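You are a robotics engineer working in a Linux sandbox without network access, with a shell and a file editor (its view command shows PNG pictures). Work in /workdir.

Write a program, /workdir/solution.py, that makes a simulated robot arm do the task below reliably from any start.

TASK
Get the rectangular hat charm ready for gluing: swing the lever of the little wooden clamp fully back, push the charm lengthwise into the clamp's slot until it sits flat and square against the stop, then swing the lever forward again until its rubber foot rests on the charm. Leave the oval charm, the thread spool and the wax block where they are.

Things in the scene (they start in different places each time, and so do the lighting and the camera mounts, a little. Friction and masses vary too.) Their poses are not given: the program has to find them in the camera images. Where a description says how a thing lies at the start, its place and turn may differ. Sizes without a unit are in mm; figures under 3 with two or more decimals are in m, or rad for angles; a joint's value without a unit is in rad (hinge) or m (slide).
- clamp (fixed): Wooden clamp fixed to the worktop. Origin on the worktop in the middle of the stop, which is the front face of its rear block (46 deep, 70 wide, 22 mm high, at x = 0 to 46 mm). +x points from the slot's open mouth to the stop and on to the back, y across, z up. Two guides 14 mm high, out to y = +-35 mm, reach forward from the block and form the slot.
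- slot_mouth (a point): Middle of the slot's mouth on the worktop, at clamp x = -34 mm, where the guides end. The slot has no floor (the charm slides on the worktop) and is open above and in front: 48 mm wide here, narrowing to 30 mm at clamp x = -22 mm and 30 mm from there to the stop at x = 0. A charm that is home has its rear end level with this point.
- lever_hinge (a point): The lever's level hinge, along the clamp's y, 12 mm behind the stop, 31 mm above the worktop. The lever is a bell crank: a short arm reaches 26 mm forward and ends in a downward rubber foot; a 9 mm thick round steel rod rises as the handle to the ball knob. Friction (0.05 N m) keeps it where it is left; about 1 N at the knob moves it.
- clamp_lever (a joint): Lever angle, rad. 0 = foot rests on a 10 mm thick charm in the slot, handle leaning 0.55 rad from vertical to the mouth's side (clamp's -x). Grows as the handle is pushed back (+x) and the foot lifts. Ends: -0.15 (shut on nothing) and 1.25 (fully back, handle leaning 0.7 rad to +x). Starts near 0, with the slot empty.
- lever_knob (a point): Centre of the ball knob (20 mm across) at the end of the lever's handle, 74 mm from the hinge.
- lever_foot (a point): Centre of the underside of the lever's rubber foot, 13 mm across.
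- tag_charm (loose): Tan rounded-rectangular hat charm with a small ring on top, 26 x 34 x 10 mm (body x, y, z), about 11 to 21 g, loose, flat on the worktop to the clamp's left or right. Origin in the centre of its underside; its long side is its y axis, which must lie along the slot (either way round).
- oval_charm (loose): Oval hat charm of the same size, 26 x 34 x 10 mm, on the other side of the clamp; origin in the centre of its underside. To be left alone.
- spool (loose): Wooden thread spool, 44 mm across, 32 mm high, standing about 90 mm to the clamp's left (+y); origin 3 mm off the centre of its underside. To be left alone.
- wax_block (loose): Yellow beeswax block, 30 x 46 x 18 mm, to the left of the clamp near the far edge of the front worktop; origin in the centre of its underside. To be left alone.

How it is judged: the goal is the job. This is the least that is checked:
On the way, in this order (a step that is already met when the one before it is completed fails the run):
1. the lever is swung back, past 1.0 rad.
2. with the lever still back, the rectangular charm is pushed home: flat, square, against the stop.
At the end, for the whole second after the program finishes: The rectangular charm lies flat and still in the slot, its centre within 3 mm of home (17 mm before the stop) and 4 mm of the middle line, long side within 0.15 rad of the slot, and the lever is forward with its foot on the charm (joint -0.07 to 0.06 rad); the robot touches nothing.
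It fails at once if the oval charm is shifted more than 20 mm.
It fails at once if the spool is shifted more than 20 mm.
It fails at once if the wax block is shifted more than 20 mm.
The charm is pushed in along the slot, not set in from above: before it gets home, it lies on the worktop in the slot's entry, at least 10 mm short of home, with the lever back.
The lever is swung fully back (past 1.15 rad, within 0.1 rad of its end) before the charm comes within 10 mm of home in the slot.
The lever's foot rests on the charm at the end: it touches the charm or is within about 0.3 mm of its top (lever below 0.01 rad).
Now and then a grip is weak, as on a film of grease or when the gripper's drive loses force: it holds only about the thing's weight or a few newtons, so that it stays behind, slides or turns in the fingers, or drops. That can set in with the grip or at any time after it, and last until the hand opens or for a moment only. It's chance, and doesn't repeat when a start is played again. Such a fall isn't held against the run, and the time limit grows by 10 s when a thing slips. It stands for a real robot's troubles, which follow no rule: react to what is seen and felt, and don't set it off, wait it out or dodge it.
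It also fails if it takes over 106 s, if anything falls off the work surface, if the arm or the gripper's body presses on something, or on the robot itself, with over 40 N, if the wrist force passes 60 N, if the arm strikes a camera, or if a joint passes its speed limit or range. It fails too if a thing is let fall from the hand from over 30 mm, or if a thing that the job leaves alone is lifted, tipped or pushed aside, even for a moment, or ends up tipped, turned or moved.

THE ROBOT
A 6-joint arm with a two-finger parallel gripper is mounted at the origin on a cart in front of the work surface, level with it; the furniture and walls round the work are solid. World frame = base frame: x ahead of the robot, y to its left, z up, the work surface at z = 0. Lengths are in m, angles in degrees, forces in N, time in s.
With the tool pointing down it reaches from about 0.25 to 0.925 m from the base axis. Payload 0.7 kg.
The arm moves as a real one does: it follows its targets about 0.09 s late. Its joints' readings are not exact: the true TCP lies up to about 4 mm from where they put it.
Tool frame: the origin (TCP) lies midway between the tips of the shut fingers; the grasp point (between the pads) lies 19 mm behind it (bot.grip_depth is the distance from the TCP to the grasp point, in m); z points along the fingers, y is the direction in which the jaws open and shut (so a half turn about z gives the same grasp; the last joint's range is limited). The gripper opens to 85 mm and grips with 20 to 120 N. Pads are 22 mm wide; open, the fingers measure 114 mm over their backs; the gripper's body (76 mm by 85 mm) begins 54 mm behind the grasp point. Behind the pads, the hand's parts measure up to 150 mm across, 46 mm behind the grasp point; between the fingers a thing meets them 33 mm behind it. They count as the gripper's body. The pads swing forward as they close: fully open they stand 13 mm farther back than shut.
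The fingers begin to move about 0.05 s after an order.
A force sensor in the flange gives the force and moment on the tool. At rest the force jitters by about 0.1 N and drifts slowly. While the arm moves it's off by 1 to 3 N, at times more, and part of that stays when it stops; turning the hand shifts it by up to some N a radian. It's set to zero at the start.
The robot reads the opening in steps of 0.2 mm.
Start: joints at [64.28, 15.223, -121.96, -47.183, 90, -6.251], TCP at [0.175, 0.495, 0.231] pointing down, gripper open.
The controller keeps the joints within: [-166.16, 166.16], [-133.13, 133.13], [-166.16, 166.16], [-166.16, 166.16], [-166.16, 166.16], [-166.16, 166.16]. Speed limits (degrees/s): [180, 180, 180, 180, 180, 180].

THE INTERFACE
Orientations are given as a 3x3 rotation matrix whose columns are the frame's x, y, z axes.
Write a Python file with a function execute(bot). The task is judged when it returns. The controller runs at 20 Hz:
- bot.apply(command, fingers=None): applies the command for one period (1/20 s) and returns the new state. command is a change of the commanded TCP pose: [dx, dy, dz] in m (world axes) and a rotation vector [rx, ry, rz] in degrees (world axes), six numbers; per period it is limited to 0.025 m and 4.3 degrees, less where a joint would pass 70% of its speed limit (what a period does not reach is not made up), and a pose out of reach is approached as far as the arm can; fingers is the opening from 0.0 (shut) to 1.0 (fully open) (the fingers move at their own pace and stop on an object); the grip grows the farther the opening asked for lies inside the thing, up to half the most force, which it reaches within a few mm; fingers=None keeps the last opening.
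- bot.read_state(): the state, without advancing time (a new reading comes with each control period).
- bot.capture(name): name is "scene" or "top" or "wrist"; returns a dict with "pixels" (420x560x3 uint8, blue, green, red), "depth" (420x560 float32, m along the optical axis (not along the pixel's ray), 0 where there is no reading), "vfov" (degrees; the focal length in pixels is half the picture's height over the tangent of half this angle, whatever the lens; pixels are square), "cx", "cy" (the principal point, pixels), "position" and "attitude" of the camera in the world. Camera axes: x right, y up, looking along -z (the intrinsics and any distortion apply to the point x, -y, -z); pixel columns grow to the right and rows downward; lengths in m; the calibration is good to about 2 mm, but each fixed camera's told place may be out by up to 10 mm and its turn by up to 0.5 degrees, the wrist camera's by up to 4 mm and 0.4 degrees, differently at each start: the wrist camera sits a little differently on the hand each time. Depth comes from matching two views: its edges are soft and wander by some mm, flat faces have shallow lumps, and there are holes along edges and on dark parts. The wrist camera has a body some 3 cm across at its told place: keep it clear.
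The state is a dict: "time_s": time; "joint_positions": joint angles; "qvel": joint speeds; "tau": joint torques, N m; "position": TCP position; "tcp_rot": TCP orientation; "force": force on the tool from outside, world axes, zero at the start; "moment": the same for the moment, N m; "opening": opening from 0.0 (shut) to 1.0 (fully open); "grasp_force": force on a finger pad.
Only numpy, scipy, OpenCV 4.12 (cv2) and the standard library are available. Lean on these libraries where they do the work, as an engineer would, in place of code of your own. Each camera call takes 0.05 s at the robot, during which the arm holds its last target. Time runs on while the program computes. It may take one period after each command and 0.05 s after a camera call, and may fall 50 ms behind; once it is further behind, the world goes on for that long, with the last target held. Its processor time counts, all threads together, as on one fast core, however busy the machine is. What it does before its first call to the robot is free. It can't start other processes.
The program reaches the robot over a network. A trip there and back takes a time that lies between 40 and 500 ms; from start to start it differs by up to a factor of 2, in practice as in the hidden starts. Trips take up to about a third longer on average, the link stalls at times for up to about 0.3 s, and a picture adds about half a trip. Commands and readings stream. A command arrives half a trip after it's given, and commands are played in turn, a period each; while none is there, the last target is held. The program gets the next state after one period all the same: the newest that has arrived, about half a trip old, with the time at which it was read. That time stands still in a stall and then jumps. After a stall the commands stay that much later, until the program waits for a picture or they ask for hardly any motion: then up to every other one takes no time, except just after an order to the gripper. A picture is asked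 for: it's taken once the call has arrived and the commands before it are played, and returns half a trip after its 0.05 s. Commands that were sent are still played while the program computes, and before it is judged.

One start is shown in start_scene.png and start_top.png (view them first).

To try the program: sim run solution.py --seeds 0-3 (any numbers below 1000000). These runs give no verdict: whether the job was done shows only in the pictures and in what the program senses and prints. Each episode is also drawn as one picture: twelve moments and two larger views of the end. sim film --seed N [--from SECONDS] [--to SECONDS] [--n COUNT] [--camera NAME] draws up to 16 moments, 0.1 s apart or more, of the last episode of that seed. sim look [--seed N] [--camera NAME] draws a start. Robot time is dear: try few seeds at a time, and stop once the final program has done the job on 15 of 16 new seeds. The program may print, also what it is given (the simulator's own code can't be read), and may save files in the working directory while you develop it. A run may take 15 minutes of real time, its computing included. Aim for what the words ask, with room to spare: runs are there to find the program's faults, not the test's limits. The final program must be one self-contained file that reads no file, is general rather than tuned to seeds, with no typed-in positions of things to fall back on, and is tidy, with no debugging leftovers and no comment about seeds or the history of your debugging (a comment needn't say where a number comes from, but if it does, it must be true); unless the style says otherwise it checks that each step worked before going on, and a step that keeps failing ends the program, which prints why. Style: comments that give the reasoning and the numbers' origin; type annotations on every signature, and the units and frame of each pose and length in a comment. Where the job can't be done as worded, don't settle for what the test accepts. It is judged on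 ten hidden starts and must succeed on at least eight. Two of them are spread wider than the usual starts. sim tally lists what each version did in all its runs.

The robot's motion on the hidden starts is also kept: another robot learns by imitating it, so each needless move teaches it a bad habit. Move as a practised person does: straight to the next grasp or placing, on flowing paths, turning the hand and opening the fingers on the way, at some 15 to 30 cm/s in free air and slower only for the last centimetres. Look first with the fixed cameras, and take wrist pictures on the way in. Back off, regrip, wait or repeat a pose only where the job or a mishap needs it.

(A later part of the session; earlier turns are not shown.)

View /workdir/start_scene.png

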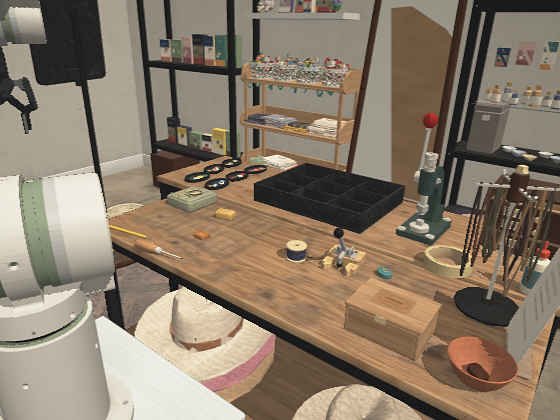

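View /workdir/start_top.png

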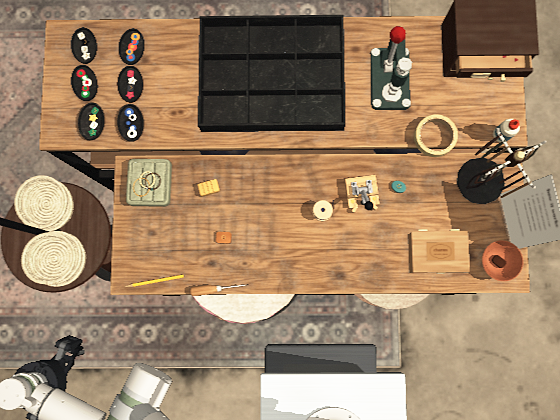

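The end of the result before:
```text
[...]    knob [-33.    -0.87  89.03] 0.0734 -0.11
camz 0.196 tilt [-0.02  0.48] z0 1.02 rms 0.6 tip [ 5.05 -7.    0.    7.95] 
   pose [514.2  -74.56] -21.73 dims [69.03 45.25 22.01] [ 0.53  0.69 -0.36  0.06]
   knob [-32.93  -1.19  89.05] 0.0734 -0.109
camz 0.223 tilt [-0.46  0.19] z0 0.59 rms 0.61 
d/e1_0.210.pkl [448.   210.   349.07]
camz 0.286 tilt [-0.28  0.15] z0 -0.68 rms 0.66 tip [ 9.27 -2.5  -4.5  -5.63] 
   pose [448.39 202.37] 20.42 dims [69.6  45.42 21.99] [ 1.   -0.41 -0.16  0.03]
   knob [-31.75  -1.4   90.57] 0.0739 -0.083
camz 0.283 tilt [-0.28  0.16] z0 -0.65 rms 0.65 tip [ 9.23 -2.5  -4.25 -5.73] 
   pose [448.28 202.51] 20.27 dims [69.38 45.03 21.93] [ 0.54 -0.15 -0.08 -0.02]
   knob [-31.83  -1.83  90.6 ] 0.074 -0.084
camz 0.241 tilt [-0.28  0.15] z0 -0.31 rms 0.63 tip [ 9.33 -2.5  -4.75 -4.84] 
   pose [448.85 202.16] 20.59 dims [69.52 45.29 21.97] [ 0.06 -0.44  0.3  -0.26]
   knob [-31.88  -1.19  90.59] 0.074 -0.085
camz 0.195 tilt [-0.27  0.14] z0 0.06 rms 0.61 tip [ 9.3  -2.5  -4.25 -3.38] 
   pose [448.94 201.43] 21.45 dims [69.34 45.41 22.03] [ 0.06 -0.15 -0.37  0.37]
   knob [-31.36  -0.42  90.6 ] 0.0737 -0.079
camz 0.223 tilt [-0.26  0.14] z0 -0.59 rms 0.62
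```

```bash
cd /workdir; cat > solution.py <<'E'
"""Clamp the rectangular hat charm: lever back, charm pushed into the slot, lever forward.

The top camera finds the clamp, the charm and the obstacles to about a centimetre; wrist pictures
taken on the way in refine that to about a millimetre. The lever and the charm are pushed with the
side of the shut fingers, and every push ends on a contact that is felt where the picture put it.

Units are m, rad, N and s throughout. Frames:
  world  the robot's base frame, z up;
  clamp  origin on the worktop in the middle of the stop, x from the mouth to the stop, z up;
  tool   origin at the TCP, z along the fingers, y along the jaws, x towards the wrist camera.
The hand always points down; its yaw is the heading of the tool's x axis in the world.
"""
from __future__ import annotations

from dataclasses import dataclass, replace
from typing import Any, Callable, Optional, Sequence

import cv2
import numpy as np
from scipy import ndimage
from scipy.spatial.transform import Rotation

Array = np.ndarray

# Clamp and charm, from the task's description (m, rad, clamp frame).
BLOCK_DEPTH, BLOCK_HALF_WIDTH, BLOCK_HEIGHT = 0.046, 0.035, 0.022
GUIDE_HEIGHT, SLOT_HALF_WIDTH, MOUTH_X = 0.014, 0.015, -0.034
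HINGE = np.array([0.012, 0.0, 0.031])
HANDLE_LENGTH, KNOB_RADIUS, ROD_RADIUS = 0.074, 0.010, 0.0045
HANDLE_LEAN = -0.55  # the handle's lean from the vertical towards +x at lever angle 0
LEVER_BACK, LEVER_BACK_ENOUGH = 1.25, 1.17  # the end stop; the job's 1.15 plus measuring error
CHARM_WIDTH, CHARM_LENGTH, CHARM_HEIGHT = 0.026, 0.034, 0.010

# The hand (m, tool frame).
FULL_OPENING, PAD_HALF_WIDTH = 0.085, 0.011
# Where the wrist camera shows the front end of the seam between the shut pads when its told pose
# is right. Found by comparing pictures with the poses at which the fingers touched things.
SEAM_END = np.array([0.0092, 0.0, -0.0045])

# Motion.
PERIOD = 0.05
FREE_SPEED, NEAR_SPEED, LEVER_SPEED, SLOW_SPEED = 0.26, 0.15, 0.09, 0.035  # m/s
TURN_SPEED = 1.2  # rad/s, under the controller's 4.3 degrees a period
BLEND = np.hanning(10)[1:-1] / np.hanning(10).sum()  # 0.4 s window: rounds corners, eases ends
# The arm is stiff (15 N/mm measured against the worktop) and a force is reported some 0.4 s after
# the command that caused it, so a push slows to a creep shortly before its expected contact.
CREEP_GAP, CREEP_SPEED, CREEP_LEAD = 0.002, 0.004, 0.0015  # m, m/s, m
CONTACT_FORCE = 4.0  # above the lever's 1 N of friction and the sensor's error at a creep
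BUMP_FORCE = 18.0  # above what moving and turning the hand does to the sensor
TIP_HEIGHT = 0.003  # fingertips over the worktop at the charm: clear, yet 7 mm down its side
CARRY_HEIGHT = 0.035  # clears the wax block, which the top camera's depth hardly shows
ENTRY_X = MOUTH_X - PAD_HALF_WIDTH - 0.004  # TCP at set-down: pads 4 mm short of the guides
GRIP_OFFSET = 0.004  # TCP behind the charm's centre: its nose reaches the mouth, yet it balances
ATTEMPTS = 4


class Mishap(Exception):
    """A step did not work; the message says why."""


@dataclass(frozen=True)
class Frame:
    """A level frame: origin (m, world) and yaw (rad, about the world's z)."""

    origin: Array
    yaw: float

    @property
    def axes(self) -> Array:
        """The frame's axes as columns, in the world."""
        c, s = np.cos(self.yaw), np.sin(self.yaw)
        return np.array([[c, -s, 0.0], [s, c, 0.0], [0.0, 0.0, 1.0]])

    def world(self, points: Array | Sequence[float]) -> Array:
        """Points (m) from this frame to the world."""
        return np.asarray(points) @ self.axes.T + self.origin

    def local(self, points: Array) -> Array:
        """Points (m) from the world to this frame."""
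        return (points - self.origin) @ self.axes


@dataclass(frozen=True)
class Charm:
    """A sighting of the charm."""

    frame: Frame  # origin at the centre of its body, x along its long side (either way round)
    tilt: float  # rad between its top face and the level
    lowest: float  # m, world z of its lowest corner
    whole: bool  # the outline seen has the charm's size


def wrap(angle: float, period: float = 2 * np.pi) -> float:
    """The angle (rad) brought to within half a period of zero."""
    return float((angle + period / 2) % period - period / 2)


def knob_centre(angle: float | Array) -> Array:
    """The knob's centre (m, clamp frame) at the lever angle or angles (rad)."""
    lean = np.asarray(angle) + HANDLE_LEAN
    return HINGE + HANDLE_LENGTH * np.stack([np.sin(lean), 0 * lean, np.cos(lean)], -1)


# ------------------------------------------------------------------------------------- seeing

class View:
    """A picture with its points in the world, levelled on the worktop."""

    def __init__(self, picture: dict[str, Any]) -> None:
        self.pixels = picture["pixels"]
        self.position = np.array(picture["position"], float)  # m, world
        self.attitude = np.array(picture["attitude"], float)
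        depth = picture["depth"]
        rows, cols = depth.shape
        self.focal = rows / 2 / np.tan(np.radians(picture["vfov"]) / 2)
        self.principal = np.array([picture["cx"], picture["cy"]])
        u, v = np.meshgrid(np.arange(cols) - picture["cx"], np.arange(rows) - picture["cy"])
        self.rays = np.stack([u / self.focal, -v / self.focal, -np.ones_like(u)], -1)
        self.depth = np.where(depth > 0, depth, np.nan)
        self.points = self.unproject()  # m, world; NaN where the depth has a hole
        self.table = 0.0  # m, world z of the worktop

    def unproject(self) -> Array:
        """Each pixel's point (m, world)."""
        return (self.rays @ self.attitude.T) * self.depth[..., None] + self.position

    def level(self, pivot: Array) -> None:
        """Turn the camera about the pivot (m, world) until the worktop is level in the picture."""
        points = self.points[::5, ::5].reshape(-1, 3)
        # The cart before the worktop (x < 0.3 m) is about as high, but is not the same plane.
        points = points[(abs(points[:, 2]) < 0.03) & (points[:, 0] > 0.3)]
        if len(points) < 300:
            raise Mishap("the worktop is not in the picture")
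        basis = np.c_[points[:, :2] - pivot[:2], np.ones(len(points))]
        plane = np.array([0.0, 0.0, np.median(points[:, 2])])
        for _ in range(5):
            misfit = abs(points[:, 2] - basis @ plane)
            flat = misfit < 2.5 * np.median(misfit)
            plane = np.linalg.lstsq(basis[flat], points[flat, 2], rcond=None)[0]
        turn = Rotation.from_rotvec([-plane[1], plane[0], 0.0]).as_matrix()
        self.position = pivot + turn @ (self.position - pivot)
        self.attitude = turn @ self.attitude
        self.points = self.unproject()
        self.table = float(plane[2])

    @property
    def height(self) -> Array:
        """Each pixel's height (m) over the worktop."""
        return self.points[..., 2] - self.table

    def sample(self, image: Array, points: Array) -> Array:
        """An image's values where a grid of points (m, world) appears; NaN outside it."""
        p = (points - self.position) @ self.attitude
        uv = (self.principal + self.focal * p[..., :2] * [-1, 1] / p[..., 2:]).astype(np.float32)
        return cv2.remap(image.astype(np.float32), uv, None, cv2.INTER_LINEAR, borderValue=np.nan)

    def tints(self) -> tuple[Array, Array]:
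        """log(red/green) and log(green/blue) less the worktop's: light and shade cancel out."""
        blue, green, red = cv2.split(np.log(cv2.blur(self.pixels.astype(np.float32), (2, 2)) + 4))
        wood = (abs(self.height) < 0.006) & (self.points[..., 0] > 0.3)
        redness, yellowness = red - green, green - blue
        return redness - np.median(redness[wood]), yellowness - np.median(yellowness[wood])


def grid(xs: Array, ys: Array, z: float) -> Array:
    """A level grid of points (m) at height z, indexed [x, y]."""
    x, y = np.meshgrid(xs, ys, indexing="ij")
    return np.stack([x, y, np.full_like(x, z)], -1)


def clamp_heights(points: Array) -> Array:
    """The height (m) of the clamp's wooden parts at points (m, clamp frame)."""
    x, y = points[..., 0], abs(points[..., 1])
    block = (x >= 0) & (x <= BLOCK_DEPTH) & (y <= BLOCK_HALF_WIDTH)
    guides = (x >= MOUTH_X) & (x < 0) & (y >= SLOT_HALF_WIDTH) & (y <= BLOCK_HALF_WIDTH)
    return block * BLOCK_HEIGHT + guides * GUIDE_HEIGHT


def spot_clamp(top: View) -> Frame:
    """The clamp's frame, to a centimetre: match its relief and its pale outline from above."""
    cell, half = 0.002, 32
    floor = grid(np.arange(0.26, 0.8, cell), np.arange(-0.5, 0.6, cell), top.table + 0.018)
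    # Wood, steel and knob are all less red than the worktop, by 0.1 or more.
    pale = np.nan_to_num(top.sample(np.clip(-top.tints()[0] / 0.12, 0, 1), floor))
    relief = np.nan_to_num(top.sample(np.clip(top.height, 0, 0.05), floor))
    span = np.arange(-half, half + 1) * cell
    best_score, best = 0.0, None
    for yaw in np.radians(np.arange(-75, 76, 5)):  # the mouth must face the robot to be used
        local = Frame(np.zeros(3), yaw).local(grid(span, span, 0.0))
        handle = (abs(local[..., 0] + 0.008) < 0.028) & (abs(local[..., 1]) < 0.007)
        model = np.where(handle, 0.05, clamp_heights(local)).astype(np.float32)
        score = (cv2.matchTemplate(pale, (model > 0).astype(np.float32), cv2.TM_CCOEFF_NORMED)
                 + cv2.matchTemplate(relief, cv2.GaussianBlur(model, (0, 0), 2),
                                     cv2.TM_CCOEFF_NORMED))
        _, peak, _, (j, i) = cv2.minMaxLoc(score)
        if peak > best_score:
            best_score, best = peak, Frame(floor[i + half, j + half] * [1, 1, 0], float(yaw))
    if best is None or best_score < 1.0:
        raise Mishap("the top camera does not show the clamp")
    return best


def fit_clamp(view: View, guess: Frame) -> Frame:
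    """The clamp's frame from the four edges of its block in a wrist picture.

    An edge lies where the depth crosses half its step. Opposite edges are averaged, so that
    their softness cancels. The search bands narrow as the fit closes in.
    """
    frame = Frame(np.append(guess.origin[:2], view.table), guess.yaw)
    g = np.arange(-0.06, 0.07, 0.0005) + 0.00025
    along, across = (g > 0.006) & (g < 0.040), abs(g) < 0.029
    guides = (abs(g) > 0.021) & (abs(g) < 0.031)
    height = view.height
    for band in (0.022, 0.012, 0.006, 0.004, 0.004):
        seen = view.sample(height, frame.world(grid(g, g, BLOCK_HEIGHT)))
        if np.isnan(seen).all():
            raise Mishap("the clamp is not in the wrist picture")
        nearest = ndimage.distance_transform_edt(np.isnan(seen), return_indices=True)[1]
        seen = seen[tuple(nearest)]
        over_table = np.clip((seen - BLOCK_HEIGHT / 2) / 0.006 + 0.5, 0, 1)
        over_guide = np.clip((seen - (BLOCK_HEIGHT + GUIDE_HEIGHT) / 2) / 0.003 + 0.5, 0, 1)
        # How far (m) each edge bulges beyond the model's, along the edge.
        left, right, rear, front = ((2 * strip.mean(1) - 1) * band for strip in (
            over_table[along][:, abs(g - BLOCK_HALF_WIDTH) < band],
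            over_table[along][:, abs(g + BLOCK_HALF_WIDTH) < band],
            over_table[abs(g - BLOCK_DEPTH) < band][:, across].T,
            over_guide[abs(g) < band][:, guides].T))
        turn = (0.2 * np.polyfit(g[along], (left - right) / 2, 1)[0]
                - 0.4 * np.polyfit(g[across], rear, 1)[0]
                + 0.4 * np.polyfit(g[guides], front, 1)[0])
        shift = [(rear.mean() - front.mean()) / 2,
                 (left - right).mean() / 2 - turn * g[along].mean(), 0.0]
        frame = Frame(frame.world(shift), frame.yaw + float(np.clip(turn, -0.15, 0.15)))
    if max(abs(edge.mean()) for edge in (left, right, rear, front)) > 0.0015:
        raise Mishap("the clamp's block does not fit the wrist picture")
    return frame


def fit_lever(view: View, clamp: Frame) -> float:
    """The lever angle (rad) that puts the most points on the rod and the knob."""
    p = clamp.local(view.points.reshape(-1, 3)) - HINGE
    reach = np.hypot(p[:, 0], p[:, 2])
    # Beyond 38 mm from the hinge there is only the handle: the foot ends nearer.
    p = p[(abs(p[:, 1]) < KNOB_RADIUS) & (reach > 0.038) & (reach < 0.087) & (p[:, 2] > 0.02)]
    p = p[::len(p) // 500 + 1]
    angles = np.arange(-0.2, 1.35, 0.004)
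    handles = (knob_centre(angles) - HINGE) / HANDLE_LENGTH
    along, square = handles @ p.T, (p ** 2).sum(1)
    to_rod = np.sqrt(np.maximum(square - np.clip(along, 0, None) ** 2, 0)) - ROD_RADIUS
    to_knob = np.sqrt(abs(square - 2 * HANDLE_LENGTH * along + HANDLE_LENGTH ** 2)) - KNOB_RADIUS
    misfit = np.minimum(np.where(along < HANDLE_LENGTH, to_rod, 1.0), to_knob)
    # A rod lying in front of the points would have hidden them: only its near side counts.
    sight = clamp.local(view.position) - HINGE - p
    facing = (p * sight).sum(1) - along * (handles @ sight.T) > 0
    votes = (np.exp(-(misfit / 0.0012) ** 2) * (facing | (to_knob < to_rod))).sum(1)
    if votes.max() < 25:
        raise Mishap("the lever's handle is not in the wrist picture")
    return float(angles[votes.argmax()])


def spot_charm(top: View) -> Optional[Frame]:
    """The charm from above: the one low patch of its size both redder and yellower than wood."""
    cell = 0.002
    floor = grid(np.arange(0.3, 0.8, cell), np.arange(-0.5, 0.6, cell), top.table + CHARM_HEIGHT)
    tan = cv2.GaussianBlur(np.nan_to_num(top.sample(np.minimum(*top.tints()), floor)), (0, 0), 1)
    height = np.nan_to_num(top.sample(top.height, floor))
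    best_score, best = 0.0, None
    for threshold in (0.06, 0.09, 0.12):  # glare fades the charm; a dim light reddens the grain
        labels, _ = ndimage.label(ndimage.binary_fill_holes(tan > threshold))
        for label, box in enumerate(ndimage.find_objects(labels), 1):
            patch = labels[box] == label
            if not 0.5 < patch.sum() * cell ** 2 / (CHARM_WIDTH * CHARM_LENGTH) < 1.6:
                continue
            points = floor[box][patch]
            variances, axes = np.linalg.eigh(np.cov(points[:, :2].T))
            # A rectangle's side is the root of 12 times its variance.
            misfit = np.linalg.norm(np.sqrt(12 * variances) - [CHARM_WIDTH, CHARM_LENGTH])
            score = tan[box][patch].mean() * (1 - misfit / 0.014)
            if score > max(best_score, 0.04) and np.median(height[box][patch]) < 0.045:
                centre = np.append(points[:, :2].mean(0), CHARM_HEIGHT / 2)
                best_score, best = score, Frame(centre, float(np.arctan2(*axes[::-1, 1])))
    return best


def tan_mask(view: View) -> Array:
    """The pixels of a wrist picture that have the charm's colour and stand above the worktop."""
    redness, yellowness = view.tints()
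    # Dark pixels (hand, knob) have no colour to speak of.
    return ((redness > 0.03) & (yellowness > 0.06) & (redness + yellowness > 0.2)
            & (view.pixels[..., 2] > 45) & ~(view.height < 0.004))


def fit_charm(view: View, near: Array, radius: float) -> Optional[Charm]:
    """The charm's top face in a wrist picture, within a radius (m) of a point (m, world)."""
    mask = tan_mask(view) & ~(np.linalg.norm(view.points - near, axis=-1) > radius)
    mask = cv2.morphologyEx(mask.astype(np.uint8), cv2.MORPH_OPEN, np.ones((3, 3)))
    mask = cv2.morphologyEx(mask, cv2.MORPH_CLOSE, np.ones((5, 5)))
    labels, _ = ndimage.label(mask)
    best_misfit, best = 0.02, None
    for label, box in enumerate(ndimage.find_objects(labels), 1):
        points = view.points[box][ndimage.binary_fill_holes(labels[box] == label)]
        points = points[np.isfinite(points[:, 2])]
        if len(points) < 250:
            continue
        face = points
        for _ in range(5):  # shed the side faces and the ring
            middle = face.mean(0)
            normal = np.linalg.eigh(np.cov(face.T))[1][:, 0]
            off_plane = abs((points - middle) @ normal)
            face = points[off_plane < max(0.0015, 1.5 * np.median(off_plane))]
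        variances, axes = np.linalg.eigh(np.cov(face.T))
        misfit = np.linalg.norm(np.sqrt(12 * variances[1:]) - [CHARM_WIDTH, CHARM_LENGTH])
        if misfit < best_misfit:
            normal = axes[:, 0] * np.sign(axes[:, 0] @ (view.position - middle))
            centre = face.mean(0) - normal * CHARM_HEIGHT / 2
            sag = abs(axes[2]) @ [CHARM_HEIGHT, CHARM_WIDTH, CHARM_LENGTH] / 2
            frame = Frame(centre, float(np.arctan2(axes[1, 2], axes[0, 2])))
            tilt = float(np.arccos(min(abs(normal[2]), 1.0)))
            best_misfit, best = misfit, Charm(frame, tilt, centre[2] - sag, misfit < 0.007)
    return best


def find_seam_end(view: View, hand: Array, tcp: Array) -> Array:
    """Where (m, tool frame) the picture shows the tip of the dark seam between the shut pads.

    hand is the tool's orientation and tcp its position (m) in the world when it was taken.
    """
    x, y, z = np.moveaxis((view.points - tcp) @ hand, -1, 0)
    side = (abs(z + 0.02) < 0.01) & (abs(x - SEAM_END[0]) < 0.007)
    step = 0.00025
    ys, zs = np.arange(-0.012, 0.012, step), np.arange(-0.028, 0.004, step)
    seam_x, seam_y, grey = SEAM_END[0], 0.0, view.pixels.mean(2)
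    for _ in range(2):
        on_pads = side & (abs(y - seam_y) < 0.004)
        if on_pads.sum() < 50:
            raise Mishap("the wrist camera does not show the shut fingers")
        seam_x = float(np.median(x[on_pads]))
        face = view.sample(grey, grid(ys, zs, seam_x)[..., [2, 0, 1]] @ hand.T + tcp)
        face = ndimage.uniform_filter1d(face, 7, axis=0)
        # The seam is about 2.5 mm wide, with a grey pad 3.5 mm (14 steps) to either side.
        contrast = np.minimum(face[:-28], face[28:]) - face[14:-14]
        profile = contrast[:, zs < -0.012].mean(1)
        row = profile.argmax()
        seam_y = float(ys[14 + row])
    ended = (zs > -0.012) & (contrast[row] < profile[row] / 2)
    if profile[row] < 5 or not ended.any():
        raise Mishap("the wrist camera does not show the fingertips")
    return np.array([seam_x, seam_y, zs[ended][0]])


def lowest_tcp(obstacles: Array, hand: Frame, opening: float, margin: float) -> float:
    """The lowest TCP z (m, world) at which the hand stays over the obstacle points (m, world).

    The hand has the xy and yaw of the frame, the opening (m), and a sideways margin (m).
    """
    x, y, _ = hand.local(obstacles).T
    lowest = -1.0
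    # Each part's middle x, half length, half width and height over the TCP, from the robot's
    # description: fingers, their links, knuckles, body, and the camera with its bracket.
    for middle, length, width, rise in ((0.0, PAD_HALF_WIDTH, opening / 2 + 0.0145, 0.0),
                                        (0.0, 0.020, opening / 2 + 0.028, 0.040),
                                        (0.0, 0.020, 0.075, 0.062),
                                        (0.0, 0.038, 0.043, 0.073),
                                        (0.050, 0.050, 0.028, 0.125)):
        under = (abs(x - middle) < length + margin) & (abs(y) < width + margin)
        lowest = max(lowest, obstacles[under, 2].max(initial=-1.0) - rise)
    return lowest


# ------------------------------------------------------------------------------------- moving

@dataclass(frozen=True)
class Waypoint:
    """The end of a leg of a path."""

    position: Array  # m, world
    yaw: float  # rad, world
    speed: float  # m/s along the leg
    opening: Optional[float] = None  # m, ordered as the leg begins


class Arm:
    """Streams smooth paths to the robot and keeps track of the commanded pose."""

    def __init__(self, bot: Any) -> None:
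        self.bot = bot
        # The arm is still at rest, so this picture's pose tells how the camera sits on the hand.
        picture = bot.capture("wrist")
        self.state = bot.read_state()
        self.position = np.array(self.state["position"])  # m, world, commanded
        self.rotation = np.array(self.state["tcp_rot"])
        self.yaw = float(np.arctan2(self.rotation[1, 0], self.rotation[0, 0]))
        self.mount = (picture["position"] - self.position) @ self.rotation  # m, tool frame
        self.mount_turn = self.rotation.T @ picture["attitude"]
        self.mount_error = np.zeros(3)  # m, tool frame: the camera's told place less its true one
        self.forces = [np.array(self.state["force"])]  # N, world axes, one a period

    @property
    def opening(self) -> float:
        """The gap (m) last reported between the pads."""
        return self.state["opening"] * FULL_OPENING

    def resting_force(self) -> Array:
        """The recent force reading (N, world), as the zero against which contact is judged."""
        return np.median(self.forces[-5:], axis=0)

    def step(self, position: Array, yaw: float, opening: Optional[float] = None) -> None:
        """Command a position (m, world), a yaw (rad) and an opening (m) for one period."""
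        rotation = Frame(position, yaw).axes * [1, -1, -1]
        turn = Rotation.from_matrix(rotation @ self.rotation.T).as_rotvec(degrees=True)
        fingers = None if opening is None else opening / FULL_OPENING
        self.state = self.bot.apply([*(position - self.position), *turn], fingers)
        self.position, self.yaw, self.rotation = np.array(position), float(yaw), rotation
        self.forces.append(np.array(self.state["force"]))

    def hold(self, seconds: float, opening: Optional[float] = None) -> None:
        """Stay put while the fingers go to an opening (m)."""
        for _ in range(round(seconds / PERIOD)):
            self.step(self.position, self.yaw, opening)

    def follow(self, path: Sequence[Waypoint], halt: Optional[Callable[[], bool]] = None) -> bool:
        """Flow through the waypoints; brake and return False as soon as halt() says so."""
        poses = np.array([[*self.position, self.yaw]] + [[*w.position, w.yaw] for w in path])
        legs = np.diff(poses, axis=0)
        durations = np.maximum(np.linalg.norm(legs[:, :3], axis=1) / [w.speed for w in path],
                               abs(legs[:, 3]) / TURN_SPEED) + 1e-6
        times = np.append(0.0, np.cumsum(durations))
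        ticks = np.arange(2 - len(BLEND), np.ceil(times[-1] / PERIOD) + len(BLEND)) * PERIOD
        track = np.stack([np.convolve(np.interp(ticks, times, column), BLEND, "valid")
                          for column in poses.T], -1)
        # Blending delays the path by half its window; the orders to the fingers go with it.
        current = np.searchsorted(times[1:-1], ticks[len(BLEND) // 2:][:len(track)])
        opening = None
        for tick, (pose, leg) in enumerate(zip(track, current)):
            orders = [w.opening for w in path[:leg + 1] if w.opening is not None]
            opening = orders[-1] if orders else None
            stride = pose - [*self.position, self.yaw]
            self.step(pose[:3], pose[3], opening)
            if np.linalg.norm(self.forces[-1] - self.forces[-6:][0]) > BUMP_FORCE:
                # Return to where the arm was commanded before the contact.
                for pose in track[max(tick - 12, 0):tick][::-1]:
                    self.step(pose[:3], pose[3])
                raise Mishap("the hand met something on its way")
            if halt is not None and halt():
                for share in (0.8, 0.6, 0.4, 0.2):
                    self.step(self.position + share * stride[:3], self.yaw + share * stride[3])
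                return False
        return True

    def touch(self, direction: Array, reach: float) -> Optional[Array]:
        """Creep along a unit direction (world) for up to reach (m) until something resists.

        Returns the TCP (m, world) at the contact, or None. The command never gets more than
        CREEP_LEAD ahead of the last reading, which bounds the force even if the link stalls.
        """
        start, zero, sent = self.position, self.resting_force(), 0.0
        for _ in range(round((reach / CREEP_SPEED + 1.5) / PERIOD)):
            arrived = max((self.state["position"] - start) @ direction, 0.0)
            sent = min(sent + CREEP_SPEED * PERIOD, max(arrived + CREEP_LEAD, sent), reach)
            self.step(start + sent * direction, self.yaw)
            if max((force - zero) @ direction for force in self.forces[-2:]) < -CONTACT_FORCE:
                return np.array(self.state["position"])
        return None

    def look(self, calibrate: bool = False) -> tuple[View, Array]:
        """A wrist picture and the TCP (m, world) at which it was taken.

        Seeing the shut fingertips takes out the camera's mounting error. The arm's own error then
        shifts the picture and the commands alike, so it drops out of every nearby move.
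        """
        view = View(self.bot.capture("wrist"))
        hand = view.attitude @ self.mount_turn.T
        tcp = view.position - hand @ self.mount
        if calibrate:
            self.mount_error = find_seam_end(view, hand, tcp) - SEAM_END
        view.position = view.position - hand @ self.mount_error
        view.points = view.points - hand @ self.mount_error
        view.level(tcp)
        return view, tcp


# ------------------------------------------------------------------------------------- the job

class Job:
    """What is known of the scene, and the steps of the job."""

    def __init__(self, bot: Any) -> None:
        self.arm = Arm(bot)
        self.park = Frame(self.arm.position, self.arm.yaw)  # out of the top camera's way
        top = self.look_from_top()
        self.clamp = spot_clamp(top)
        self.charm = spot_charm(top)  # the best guess of where it lies; None once it is lost
        self.last_seen = self.clamp.origin  # m, world: where to look for it if it is lost
        self.lever = 0.0  # rad
        self.calibrated = False
        # Whatever stands higher than the depth's lumps, but for the clamp, which has its model.
        points = top.points[::3, ::3].reshape(-1, 3) - [0.0, 0.0, top.table]
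        points = points[(points[:, 2] > 0.018) & (points[:, 2] < 0.4) & (points[:, 0] > 0.3)
                        & (points[:, 0] < 0.9)]
        self.clutter = points[(abs(self.clamp.local(points)[:, :2]) > 0.055).any(1)]  # m, world

    def look_from_top(self) -> View:
        """A levelled picture from the top camera."""
        top = View(self.arm.bot.capture("top"))
        top.level(top.position)
        return top

    def at(self, point: Array | Sequence[float], speed: float,
           opening: Optional[float] = None) -> Waypoint:
        """A waypoint at a point (m, clamp frame) with the hand square to the slot."""
        return Waypoint(self.clamp.world(point), self.clamp.yaw, speed, opening)

    def obstacles(self) -> Array:
        """Points (m, world) on top of the clutter and the clamp, with the lever as it stands."""
        wood = grid(np.linspace(MOUTH_X, BLOCK_DEPTH, 9), np.linspace(-0.035, 0.035, 8), 0.0)
        wood[..., 2] = clamp_heights(wood)
        # The foot's underside is 26 mm before and 21 mm below the hinge at lever angle 0.
        foot = HINGE + Rotation.from_rotvec([0.0, self.lever, 0.0]).apply([-0.026, 0.0, -0.021])
        spine = np.vstack([np.linspace(HINGE, knob_centre(self.lever), 8), foot])
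        lever = spine[:, None] + KNOB_RADIUS * np.array([[1, 0, 1], [-1, 0, 1], [0, 1, 1],
                                                         [0, -1, 1]])
        model = np.vstack([wood[wood[..., 2] > 0], lever.reshape(-1, 3)])
        return np.vstack([self.clutter, self.clamp.world(model)])

    def route(self, goal: Array, yaw: float, opening: Optional[float] = None,
              start: Optional[Array] = None, bend: Optional[Array] = None) -> list[Waypoint]:
        """A path to the goal (m, world) and yaw, arched just high enough over what is in the way.

        It leaves from start (m, world; by default where the hand is) and in plan is straight, or
        curves towards the point bend (m, world). The opening (m) is ordered on the way.
        """
        start = self.arm.position if start is None else start
        bend = (start + goal) / 2 if bend is None else bend
        u = np.linspace(0, 1, 25)
        track = np.outer((1 - u) ** 2, start) + np.outer(2 * u * (1 - u), bend)
        track += np.outer(u ** 2, goal)
        yaws = self.arm.yaw + u * (yaw - self.arm.yaw)
        obstacles, width = self.obstacles(), max(self.arm.opening, opening or 0.0)
        # 15 mm of margin covers the top camera's error and the rounding of the corners.
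        z = np.array([max(lowest_tcp(obstacles, Frame(p, a), width, 0.015) + 0.015, CARRY_HEIGHT)
                      for p, a in zip(track, yaws)])
        z[0], z[-1] = max(z[0], start[2]), max(z[-1], goal[2])
        for i in range(len(u)):  # a string pulled taut over those heights
            for j in range(i + 2, len(u)):
                z[i:j + 1] = np.maximum(z[i:j + 1], np.linspace(z[i], z[j], j - i + 1))
        track[:, 2] = z
        path = [Waypoint(p, a, FREE_SPEED, opening) for p, a in zip(track, yaws)]
        return [replace(path[0], speed=NEAR_SPEED, opening=None), *path[1:],
                Waypoint(goal, yaw, NEAR_SPEED)]

    def open_lever(self) -> None:
        """Measure the clamp from before its mouth and push the knob back to its end stop."""
        arm = self.arm
        arm.follow(self.route(self.clamp.world([-0.08, 0.0, 0.115]), self.clamp.yaw, 0.0))
        view, _ = arm.look(calibrate=not self.calibrated)
        self.calibrated = True
        guess, self.clamp = self.clamp, fit_clamp(view, self.clamp)
        # The top camera is out by much the same amount everywhere.
        drift = (self.clamp.origin - guess.origin) * [1, 1, 0]
        self.clutter = self.clutter + drift
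        if self.charm is not None:
            self.charm = Frame(self.charm.origin + drift, self.charm.yaw)
        self.lever = fit_lever(view, self.clamp)
        self.swing(LEVER_BACK, [])

    def swing(self, goal: float, lead_in: Sequence[Waypoint]) -> None:
        """Push the knob along its arc until the lever is felt to stop at the goal angle (rad).

        While the knob climbs, the fingertips rise a little faster than it rolls on the pads, so
        that friction helps it along. They end just under its centre, clear of the leaning rod.
        """
        side = 1.0 if goal > self.lever else -1.0
        gap_angle = CREEP_GAP / (knob_centre(goal)[2] - HINGE[2])
        angles = np.linspace(self.lever, goal - side * gap_angle, 16)
        to_climb = np.maximum(side * (-HANDLE_LEAN - angles) + 0.15, 0.0)
        tips = knob_centre(angles) - [side * (KNOB_RADIUS + PAD_HALF_WIDTH), 0.0, 0.0025]
        tips[:, 2] -= 1.1 * KNOB_RADIUS * to_climb
        self.arm.follow([*lead_in, self.at(tips[0] - [side * 0.010, 0.0, 0.0], NEAR_SPEED),
                         self.at(tips[0], LEVER_SPEED / 2),
                         *(self.at(tip, LEVER_SPEED) for tip in tips[1:])])
        contact = self.arm.touch(side * self.clamp.axes[:, 0], CREEP_GAP + 0.005)
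        if contact is None or side * (self.clamp.local(contact)[0] - tips[-1, 0]) < -0.001:
            self.arm.follow([self.at(tips[-1] + [-side * 0.012, 0.0, 0.0], NEAR_SPEED)])
            self.lever = 0.5 * (self.lever + goal)
            raise Mishap("the lever did not stop where it should")
        self.lever = goal

    def off_the_knob(self) -> list[Waypoint]:
        """The first leg of a path that leaves the knob after it has been pushed back, if it has."""
        here = self.clamp.local(self.arm.position)
        if np.linalg.norm(here - knob_centre(self.lever)) > 0.03:
            return []
        return [self.at(here + [-0.012, 0.0, 0.004], NEAR_SPEED)]

    def search(self) -> Frame:
        """Find a lost charm: from where the hand is, then from higher up, then from aside."""
        arm = self.arm
        above = Frame(self.last_seen * [1, 1, 0], arm.yaw).world([-0.04, 0.0, 0.15])
        for stand in (None, Frame(above, arm.yaw), self.park):
            if stand is not None:
                leave = self.off_the_knob()
                arm.follow(leave + self.route(stand.origin, stand.yaw, 0.06,
                                              leave[-1].position if leave else None))
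            if stand is not self.park:
                seen = fit_charm(arm.look()[0], self.last_seen, 0.25)
                if seen is not None and seen.whole:
                    return seen.frame
            found = spot_charm(self.look_from_top())
            if found is not None:
                return found
        raise Mishap("the rectangular charm is nowhere to be seen")

    def grasp_yaw(self, charm: Frame) -> float:
        """Of the two yaws (rad) along the charm, the one with room that turns the hand least."""
        nearest = self.clamp.yaw + wrap(charm.yaw - self.clamp.yaw, np.pi)
        bearing = np.arctan2(charm.origin[1], charm.origin[0])
        obstacles = self.obstacles()

        def cost(yaw: float) -> float:
            hand = Frame(Frame(charm.origin, yaw).world([-GRIP_OFFSET, 0.0, 0.0]), yaw)
            crowding = max(lowest_tcp(obstacles, hand, 0.044, 0.025), 0.0)
            return abs(yaw - self.clamp.yaw) + abs(yaw - self.arm.yaw) + 100 * crowding

        # The last joint reads about bearing - yaw and ends at 2.9 rad.
        return min((yaw for yaw in nearest + np.array([-np.pi, 0.0, np.pi])
                    if abs(yaw - bearing) < 2.6), key=cost)

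    def approach_charm(self) -> tuple[Charm, View]:
        """Bring the open hand over the charm and measure it from there."""
        if self.charm is None:
            self.charm = self.search()
        guess, self.charm, self.last_seen = self.charm, None, self.charm.origin
        yaw = self.grasp_yaw(guess)
        stand = Frame(guess.origin * [1, 1, 0], yaw).world([-0.012, 0.0, 0.06])
        leave = self.off_the_knob()
        self.arm.follow(leave + self.route(stand, yaw, 0.044,
                                           leave[-1].position if leave else None))
        view, _ = self.arm.look()
        charm = fit_charm(view, guess.origin, 0.06)
        if charm is None:
            raise Mishap("the charm is not where it was seen")
        return charm, view

    def pick(self, charm: Charm, view: View) -> None:
        """Grip the charm by its long sides, at the first of a few grips that has room."""
        arm = self.arm
        frame = Frame(charm.frame.origin, arm.yaw + wrap(charm.frame.yaw - arm.yaw, np.pi))
        points = view.points[::2, ::2][view.height[::2, ::2] > 0.005]
        local = frame.local(points)
        own = (abs(local[:, :2]) < [CHARM_LENGTH / 2 + 0.004, CHARM_WIDTH / 2 + 0.003]).all(1)
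        others = points[~own & (points[:, 2] < view.table + 0.04)]  # the hand itself is higher
        z = max(view.table + TIP_HEIGHT, frame.origin[2] - CHARM_HEIGHT / 2 + TIP_HEIGHT - 0.001)
        for opening, offset in ((o, d) for o in (0.044, 0.034)
                                for d in (GRIP_OFFSET, -0.003, 0.011, -0.010, 0.017, -0.017)):
            grasp = np.append(frame.world([-offset, 0.0, 0.0])[:2], z)
            if lowest_tcp(others, Frame(grasp, frame.yaw), opening, 0.001) < z:
                break
        else:
            raise Mishap("there is no room for the fingers beside the charm")
        arm.follow([Waypoint(grasp + [0.0, 0.0, 0.022], frame.yaw, NEAR_SPEED, opening),
                    Waypoint(grasp + [0.0, 0.0, 0.006], frame.yaw, NEAR_SPEED / 1.5),
                    Waypoint(grasp, frame.yaw, SLOW_SPEED)])
        # Ordering 12 mm less than the charm gives the full grip, and shows at once if it is gone.
        for _ in range(round(1.5 / PERIOD)):
            arm.hold(PERIOD, CHARM_WIDTH - 0.012)
            if arm.state["grasp_force"] > 5 or arm.opening < CHARM_WIDTH + 0.0005:
                break
        if arm.opening > CHARM_WIDTH + 0.004:
            arm.hold(0.3)
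        if abs(arm.opening - CHARM_WIDTH) > 0.004:
            arm.hold(0.3, 0.044)
            self.charm = frame
            raise Mishap("the fingers did not close on the charm's long sides")

    def empty_handed(self) -> bool:
        """Whether the fingers have closed past the charm's width."""
        return self.arm.opening < CHARM_WIDTH - 0.004

    def lost(self) -> Mishap:
        """Note that the charm has left the hand hereabouts."""
        self.last_seen = self.arm.state["position"] * [1, 1, 0]
        return Mishap("the charm slipped out of the fingers")

    def carry_to_mouth(self) -> float:
        """Set the held charm down in line with the slot; returns its centre's x (m, clamp)."""
        arm = self.arm
        # From beside or behind the clamp, curve round its front: a fall then lands in the open.
        x, y, _ = self.clamp.local(arm.position)
        hover = self.clamp.world([ENTRY_X - 0.008, 0.0, CARRY_HEIGHT + 0.005])
        bend = self.clamp.world([ENTRY_X - 0.015, y / 2, 0.0]) if x > ENTRY_X else None
        if not arm.follow(self.route(hover, self.clamp.yaw, bend=bend), self.empty_handed):
            raise self.lost()
        view, tcp = arm.look()
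        held = fit_charm(view, tcp, 0.035)
        if held is None and self.empty_handed():
            raise self.lost()
        if held is None:  # felt but not seen: take it to hang as low as it can
            held = Charm(Frame(tcp, arm.yaw), np.pi / 2, tcp[2] - CHARM_LENGTH / 2, False)
        self.clamp = fit_clamp(view, self.clamp)
        self.lever = fit_lever(view, self.clamp)
        ahead, aside, _ = (held.frame.origin - tcp) @ self.clamp.axes
        # A charm that has turned in the fingers is set down farther out and looked at again.
        sound = held.whole and held.tilt < 0.25
        place = np.array([min(ENTRY_X, -0.042 - ahead) if sound else ENTRY_X - 0.015,
                          -aside if sound else 0.0,
                          max(tcp[2] - held.lowest + 0.0005, TIP_HEIGHT - 0.001)])
        if not arm.follow([self.at(place + [-0.002, 0.0, 0.018], NEAR_SPEED),
                           self.at(place + [0.0, 0.0, 0.005], NEAR_SPEED / 1.5),
                           self.at(place, SLOW_SPEED)], self.empty_handed):
            raise self.lost()
        arm.hold(0.05)
        arm.hold(0.25, CHARM_WIDTH + 0.012)
        self.charm = Frame(self.clamp.world([place[0] + ahead, 0.0, CHARM_HEIGHT / 2]),
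                           self.clamp.yaw)
        if self.empty_handed():
            self.charm = None
            raise self.lost()
        if not sound:
            raise Mishap("the charm turned in the fingers")
        return float(place[0] + ahead)

    def push_home(self, centre_x: float) -> None:
        """Get behind the charm, whose centre is at centre_x (m, clamp), and push it to the stop."""
        arm = self.arm
        at_rear = centre_x - CHARM_LENGTH / 2 - PAD_HALF_WIDTH
        at_home = -CHARM_LENGTH - PAD_HALF_WIDTH
        behind = [at_rear - 0.005, 0.0, TIP_HEIGHT]
        arm.follow([self.at(behind, NEAR_SPEED / 1.5)])
        arm.hold(0.15, 0.0)
        self.charm, self.last_seen = None, self.clamp.world([MOUTH_X, 0.0, 0.0])
        arm.follow([self.at([at_home - CREEP_GAP, 0.0, TIP_HEIGHT], SLOW_SPEED)])
        contact = arm.touch(self.clamp.axes[:, 0], CREEP_GAP + 0.004)
        if contact is None or abs(self.clamp.local(contact)[0] - at_home) > 0.0025:
            arm.follow([self.at([at_home - 0.012, 0.0, TIP_HEIGHT], NEAR_SPEED)])
            raise Mishap("the charm did not stop where its home is")

    def seat_charm(self) -> None:
        """Bring the charm from wherever it lies to the stop."""
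        if self.lever < LEVER_BACK_ENOUGH:
            self.open_lever()
        charm, view = self.approach_charm()
        x, y, _ = self.clamp.local(charm.frame.origin)
        skew = wrap(charm.frame.yaw - self.clamp.yaw, np.pi)
        # After a mishap it may lie in the entry already; the guides' funnel then straightens it.
        if -0.06 < x < 0 and abs(y + skew * CHARM_LENGTH / 2) < 0.006 and abs(skew) < 0.3 \
                and abs(y) < 0.006 and charm.tilt < 0.1:
            behind = [x - CHARM_LENGTH / 2 - PAD_HALF_WIDTH - 0.005, 0.0, 0.02]
            self.arm.follow(self.route(self.clamp.world(behind), self.clamp.yaw, 0.0))
        else:
            self.pick(charm, view)
            x = self.carry_to_mouth()
        if self.lever < LEVER_BACK_ENOUGH:
            raise Mishap("the lever is not fully back")
        self.push_home(x)

    def close_lever(self) -> None:
        """Reach over the knob, pull it forward until the foot presses, let go and check."""
        arm = self.arm
        here, knob = self.clamp.local(arm.position), knob_centre(self.lever)
        over = max(knob[2] + KNOB_RADIUS + 0.016, here[2])
        behind = knob[0] + KNOB_RADIUS + PAD_HALF_WIDTH + 0.010
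        lead_in = [self.at([behind - 0.010, 0.0, over], FREE_SPEED, 0.0),
                   self.at([behind, 0.0, over - 0.012], NEAR_SPEED)]
        if here[2] < knob[2]:  # from the slot: first up, in front of the raised foot
            lead_in[:0] = [self.at(here + [-0.006, 0.0, 0.0], SLOW_SPEED * 2),
                           self.at([here[0] - 0.008, 0.0, 0.065], FREE_SPEED),
                           self.at([0.0, 0.0, over], FREE_SPEED)]
        trouble = None
        try:
            self.swing(0.0, lead_in)
        except Mishap as mishap:
            trouble = mishap
        # Once the fingers are up and open, the camera sees the knob between them.
        here = self.clamp.local(arm.position)
        arm.follow([self.at(here + [0.010, 0.0, 0.004], LEVER_SPEED),
                    self.at([here[0] + 0.012, 0.0, 0.120], NEAR_SPEED),
                    self.at([here[0], 0.0, 0.150], NEAR_SPEED, 0.06)])
        self.lever = fit_lever(arm.look()[0], self.clamp)
        if trouble is not None:
            raise trouble
        if abs(self.lever) > 0.04:
            raise Mishap(f"the lever stands at {self.lever:.2f} rad, not on the charm")


def persist(name: str, step: Callable[[], None]) -> None:
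    """Run a step, again after each mishap; raise once it has failed ATTEMPTS times."""
    for attempt in range(1, ATTEMPTS + 1):
        try:
            return step()
        except Mishap as mishap:
            print(f"{name}, try {attempt}: {mishap}")
    raise Mishap(f"{name} keeps failing")


def execute(bot: Any) -> None:
    """Do the job, or print why it could not be done."""
    try:
        job = Job(bot)
        persist("swinging the lever back", job.open_lever)
        persist("seating the charm", job.seat_charm)
        persist("swinging the lever forward", job.close_lever)
    except Mishap as mishap:
        print(f"Stopped: {mishap}")
    else:
        print("Done: the charm is against the stop and the foot rests on it.")
E
cat > devtail.py <<'E'

import pickle as _pk, time as _tm
_exec=execute
class _Rec:
    def __init__(s,b): s.b=b; s.log=[]; s.pics=[]; s.grip_depth=b.grip_depth; s.ev=[]; s.hook=None
    def read_state(s): return s.b.read_state()
    def apply(s,c,f=None):
        if s.hook: f=s.hook(s,c,f)
        st=s.b.apply(c,f); s.log.append((np.array(c),f,st)); return st
    def capture(s,n):
        c=s.b.capture(n); s.pics.append((n,len(s.log),c)); return c
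def execute(bot):
    np.set_printoptions(precision=1,suppress=True,linewidth=150)
    r=_Rec(bot); G=globals(); J=[]
    def t(): return f"{bot.read_state()['time_s']:5.1f}"
    def wrapf(n,fmt):
        f=G[n]
        def g(*a):
            x=f(*a); print(t(),n,fmt(x,a)); return x
        G[n]=g
    fr=lambda x,a=None:None if x is None else (x.origin*1e3,round(np.degrees(x.yaw),1))
    for n in('spot_clamp','fit_clamp','spot_charm'): wrapf(n,lambda x,a:"%s %s"%fr(x) if x else None)
    wrapf('fit_lever',lambda x,a:round(x,3)); wrapf('find_seam_end',lambda x,a:x*1e3)
    wrapf('fit_charm',lambda x,a:x and "%s %s"%fr(x.frame)+f" tilt {x.tilt:.2f} low {(x.lowest-a[0].table)*1e3:.1f} whole {x.whole} table {a[0].table*1e3:.1f}")
    ji=Job.__init__
    def init(s,b): J.append(s); ji(s,b)
    Job.__init__=init
    at=Arm.touch
    def touch(s,d,reach):
        p0=s.position; n=len(r.log); z=s.resting_force(); x=at(s,d,reach); r.ev.append((n,len(r.log),p0,d,z))
        print(t(),'touch',None if x is None else f"{((x-p0)@d-CREEP_GAP)*1e3:.2f} mm past expected",'steps',len(r.log)-n); return x
    Arm.touch=touch
    if 'HOOK' in G: r.hook=lambda s,c,f:HOOK(s,c,f,J[0])
    try: _exec(r)
    finally:
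        for n,m,p0,d,z in r.ev: print('  peak along',round(min((l[2]['force']-z)@d for l in r.log[n:m+15]),1),end=';')
        name=f"/workdir/d/run_{J[0].clamp.origin[0]*1e3:.0f}_{J[0].clamp.origin[1]*1e3:.0f}.pkl"; print(name)
        _pk.dump(dict(log=r.log,pics=r.pics,ev=r.ev,clamp=(J[0].clamp.origin,J[0].clamp.yaw)),open(name,'wb'))
E
cat > t.py <<'E'
import pickle,glob,time,numpy as np,cv2, solution as S
np.set_printoptions(precision=1,suppress=True,linewidth=150)
o=pickle.load(open(sorted(glob.glob('d/cap*'))[0],'rb')); c0=o['wrist']; s0=o['s']
class B:
    def capture(s,n): return s.p
    def read_state(s): return s0
for f in sorted(glob.glob('d/e1*')):
    e=pickle.load(open(f,'rb')); b=B(); b.p=c0; A=S.Arm(b)
    t=time.time(); top=S.View(e['top']); top.level(top.position); cl=S.spot_clamp(top); ch=S.spot_charm(top); print(cl,ch,time.time()-t)
    for i,(c,s) in enumerate(e['w']):
        t=time.time(); b.p=c; v,tcp=A.look(i<3)
        if i<4:
            k=S.fit_clamp(v,cl); print(A.mount_error*1e3,k.origin*1e3,np.degrees(k.yaw),S.fit_lever(v,k),time.time()-t)
        else: print(S.fit_charm(v,ch.origin,.06),v.table,time.time()-t)
# colour-only test of the top detector on the drawn starts
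c=dict(o['top']); P=S.View(c); d=(P.position[2]/-(P.rays@P.attitude.T)[...,2]).astype('f4')+np.random.randn(420,560).astype('f4')*.001
T=[]
for s in range(10,46):
    c['pixels']=cv2.imread(f'looks/s{s}.png'); c['depth']=d.copy(); c['depth'][:150]=0; c['depth'][300:]=0;c['depth'][:,:110]=0
    v=S.View(c); v.level(v.position); ch=S.spot_charm(v)
    if ch is None: print(s,'none'); T.append(np.zeros((150,150,3),'u1')); continue
    g=np.linspace(-.04,.04,150); T.append(np.dstack([v.sample(c['pixels'][...,k],ch.world(S.grid(g,g,.005))) for k in range(3)]).astype('u1'))
cv2.imwrite('a.png',np.vstack([np.hstack(T[k:k+9]) for k in range(0,36,9)]))
E
python3 t.py
```

View /workdir/a.png

```text
Frame(origin=array([ 0.5, -0.1,  0. ]), yaw=-0.3490658503988659) Frame(origin=array([0.4, 0.4, 0. ]), yaw=0.8648170090871803) 0.5066471099853516
[-0.3  1.5 -0.7] [514.6 -74.    0. ] -21.054532631314906 -0.11599999999999994 0.1717357635498047
[-0.1  1.5 -1.2] [514.5 -73.6  -0.5] -21.732321877763624 -0.11599999999999994 0.15508437156677246
[-0.1  1.5 -1.2] [514.5 -73.6  -0.3] -21.398708701590852 -0.11599999999999994 0.14578962326049805
[-0.1  1.5 -1.2] [514.5 -73.6  -0.1] -21.747975044601983 -0.11599999999999994 0.12217259407043457
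Charm(frame=Frame(origin=array([0.4, 0.4, 0. ]), yaw=-2.3329587653237747), tilt=0.005541068887550103, lowest=np.float64(-0.000648512975329316), whole=np.True_) -0.0005190930147430843 0.06736516952514648
Frame(origin=array([0.4, 0.2, 0. ]), yaw=0.3490658503988659) Frame(origin=array([ 0.6, -0.1,  0. ]), yaw=-2.5076828705166934) 0.5101585388183594
[ 0.  -2.5  0.3] [449.7 199.3  -0.2] 20.49913869997335 -0.08799999999999991 0.1524958610534668
[ 0.1 -2.5  0.3] [449.6 199.5  -0.1] 20.436885534460163 -0.08799999999999991 0.16600871086120605
[ 0.2 -2.5 -0.2] [449.8 199.2  -0.3] 20.652376298281155 -0.08799999999999991 0.1475048065185547
[ 0.2 -2.5 -0.2] [449.6 198.6   0.1] 21.42244029364908 -0.08399999999999991 0.12767744064331055
Charm(frame=Frame(origin=array([ 0.6, -0.1,  0. ]), yaw=-2.5099926871265206), tilt=0.00850644939737783, lowest=np.float64(-0.0008742817202454138), whole=np.True_) -0.0007008098896985615 0.06286764144897461
```

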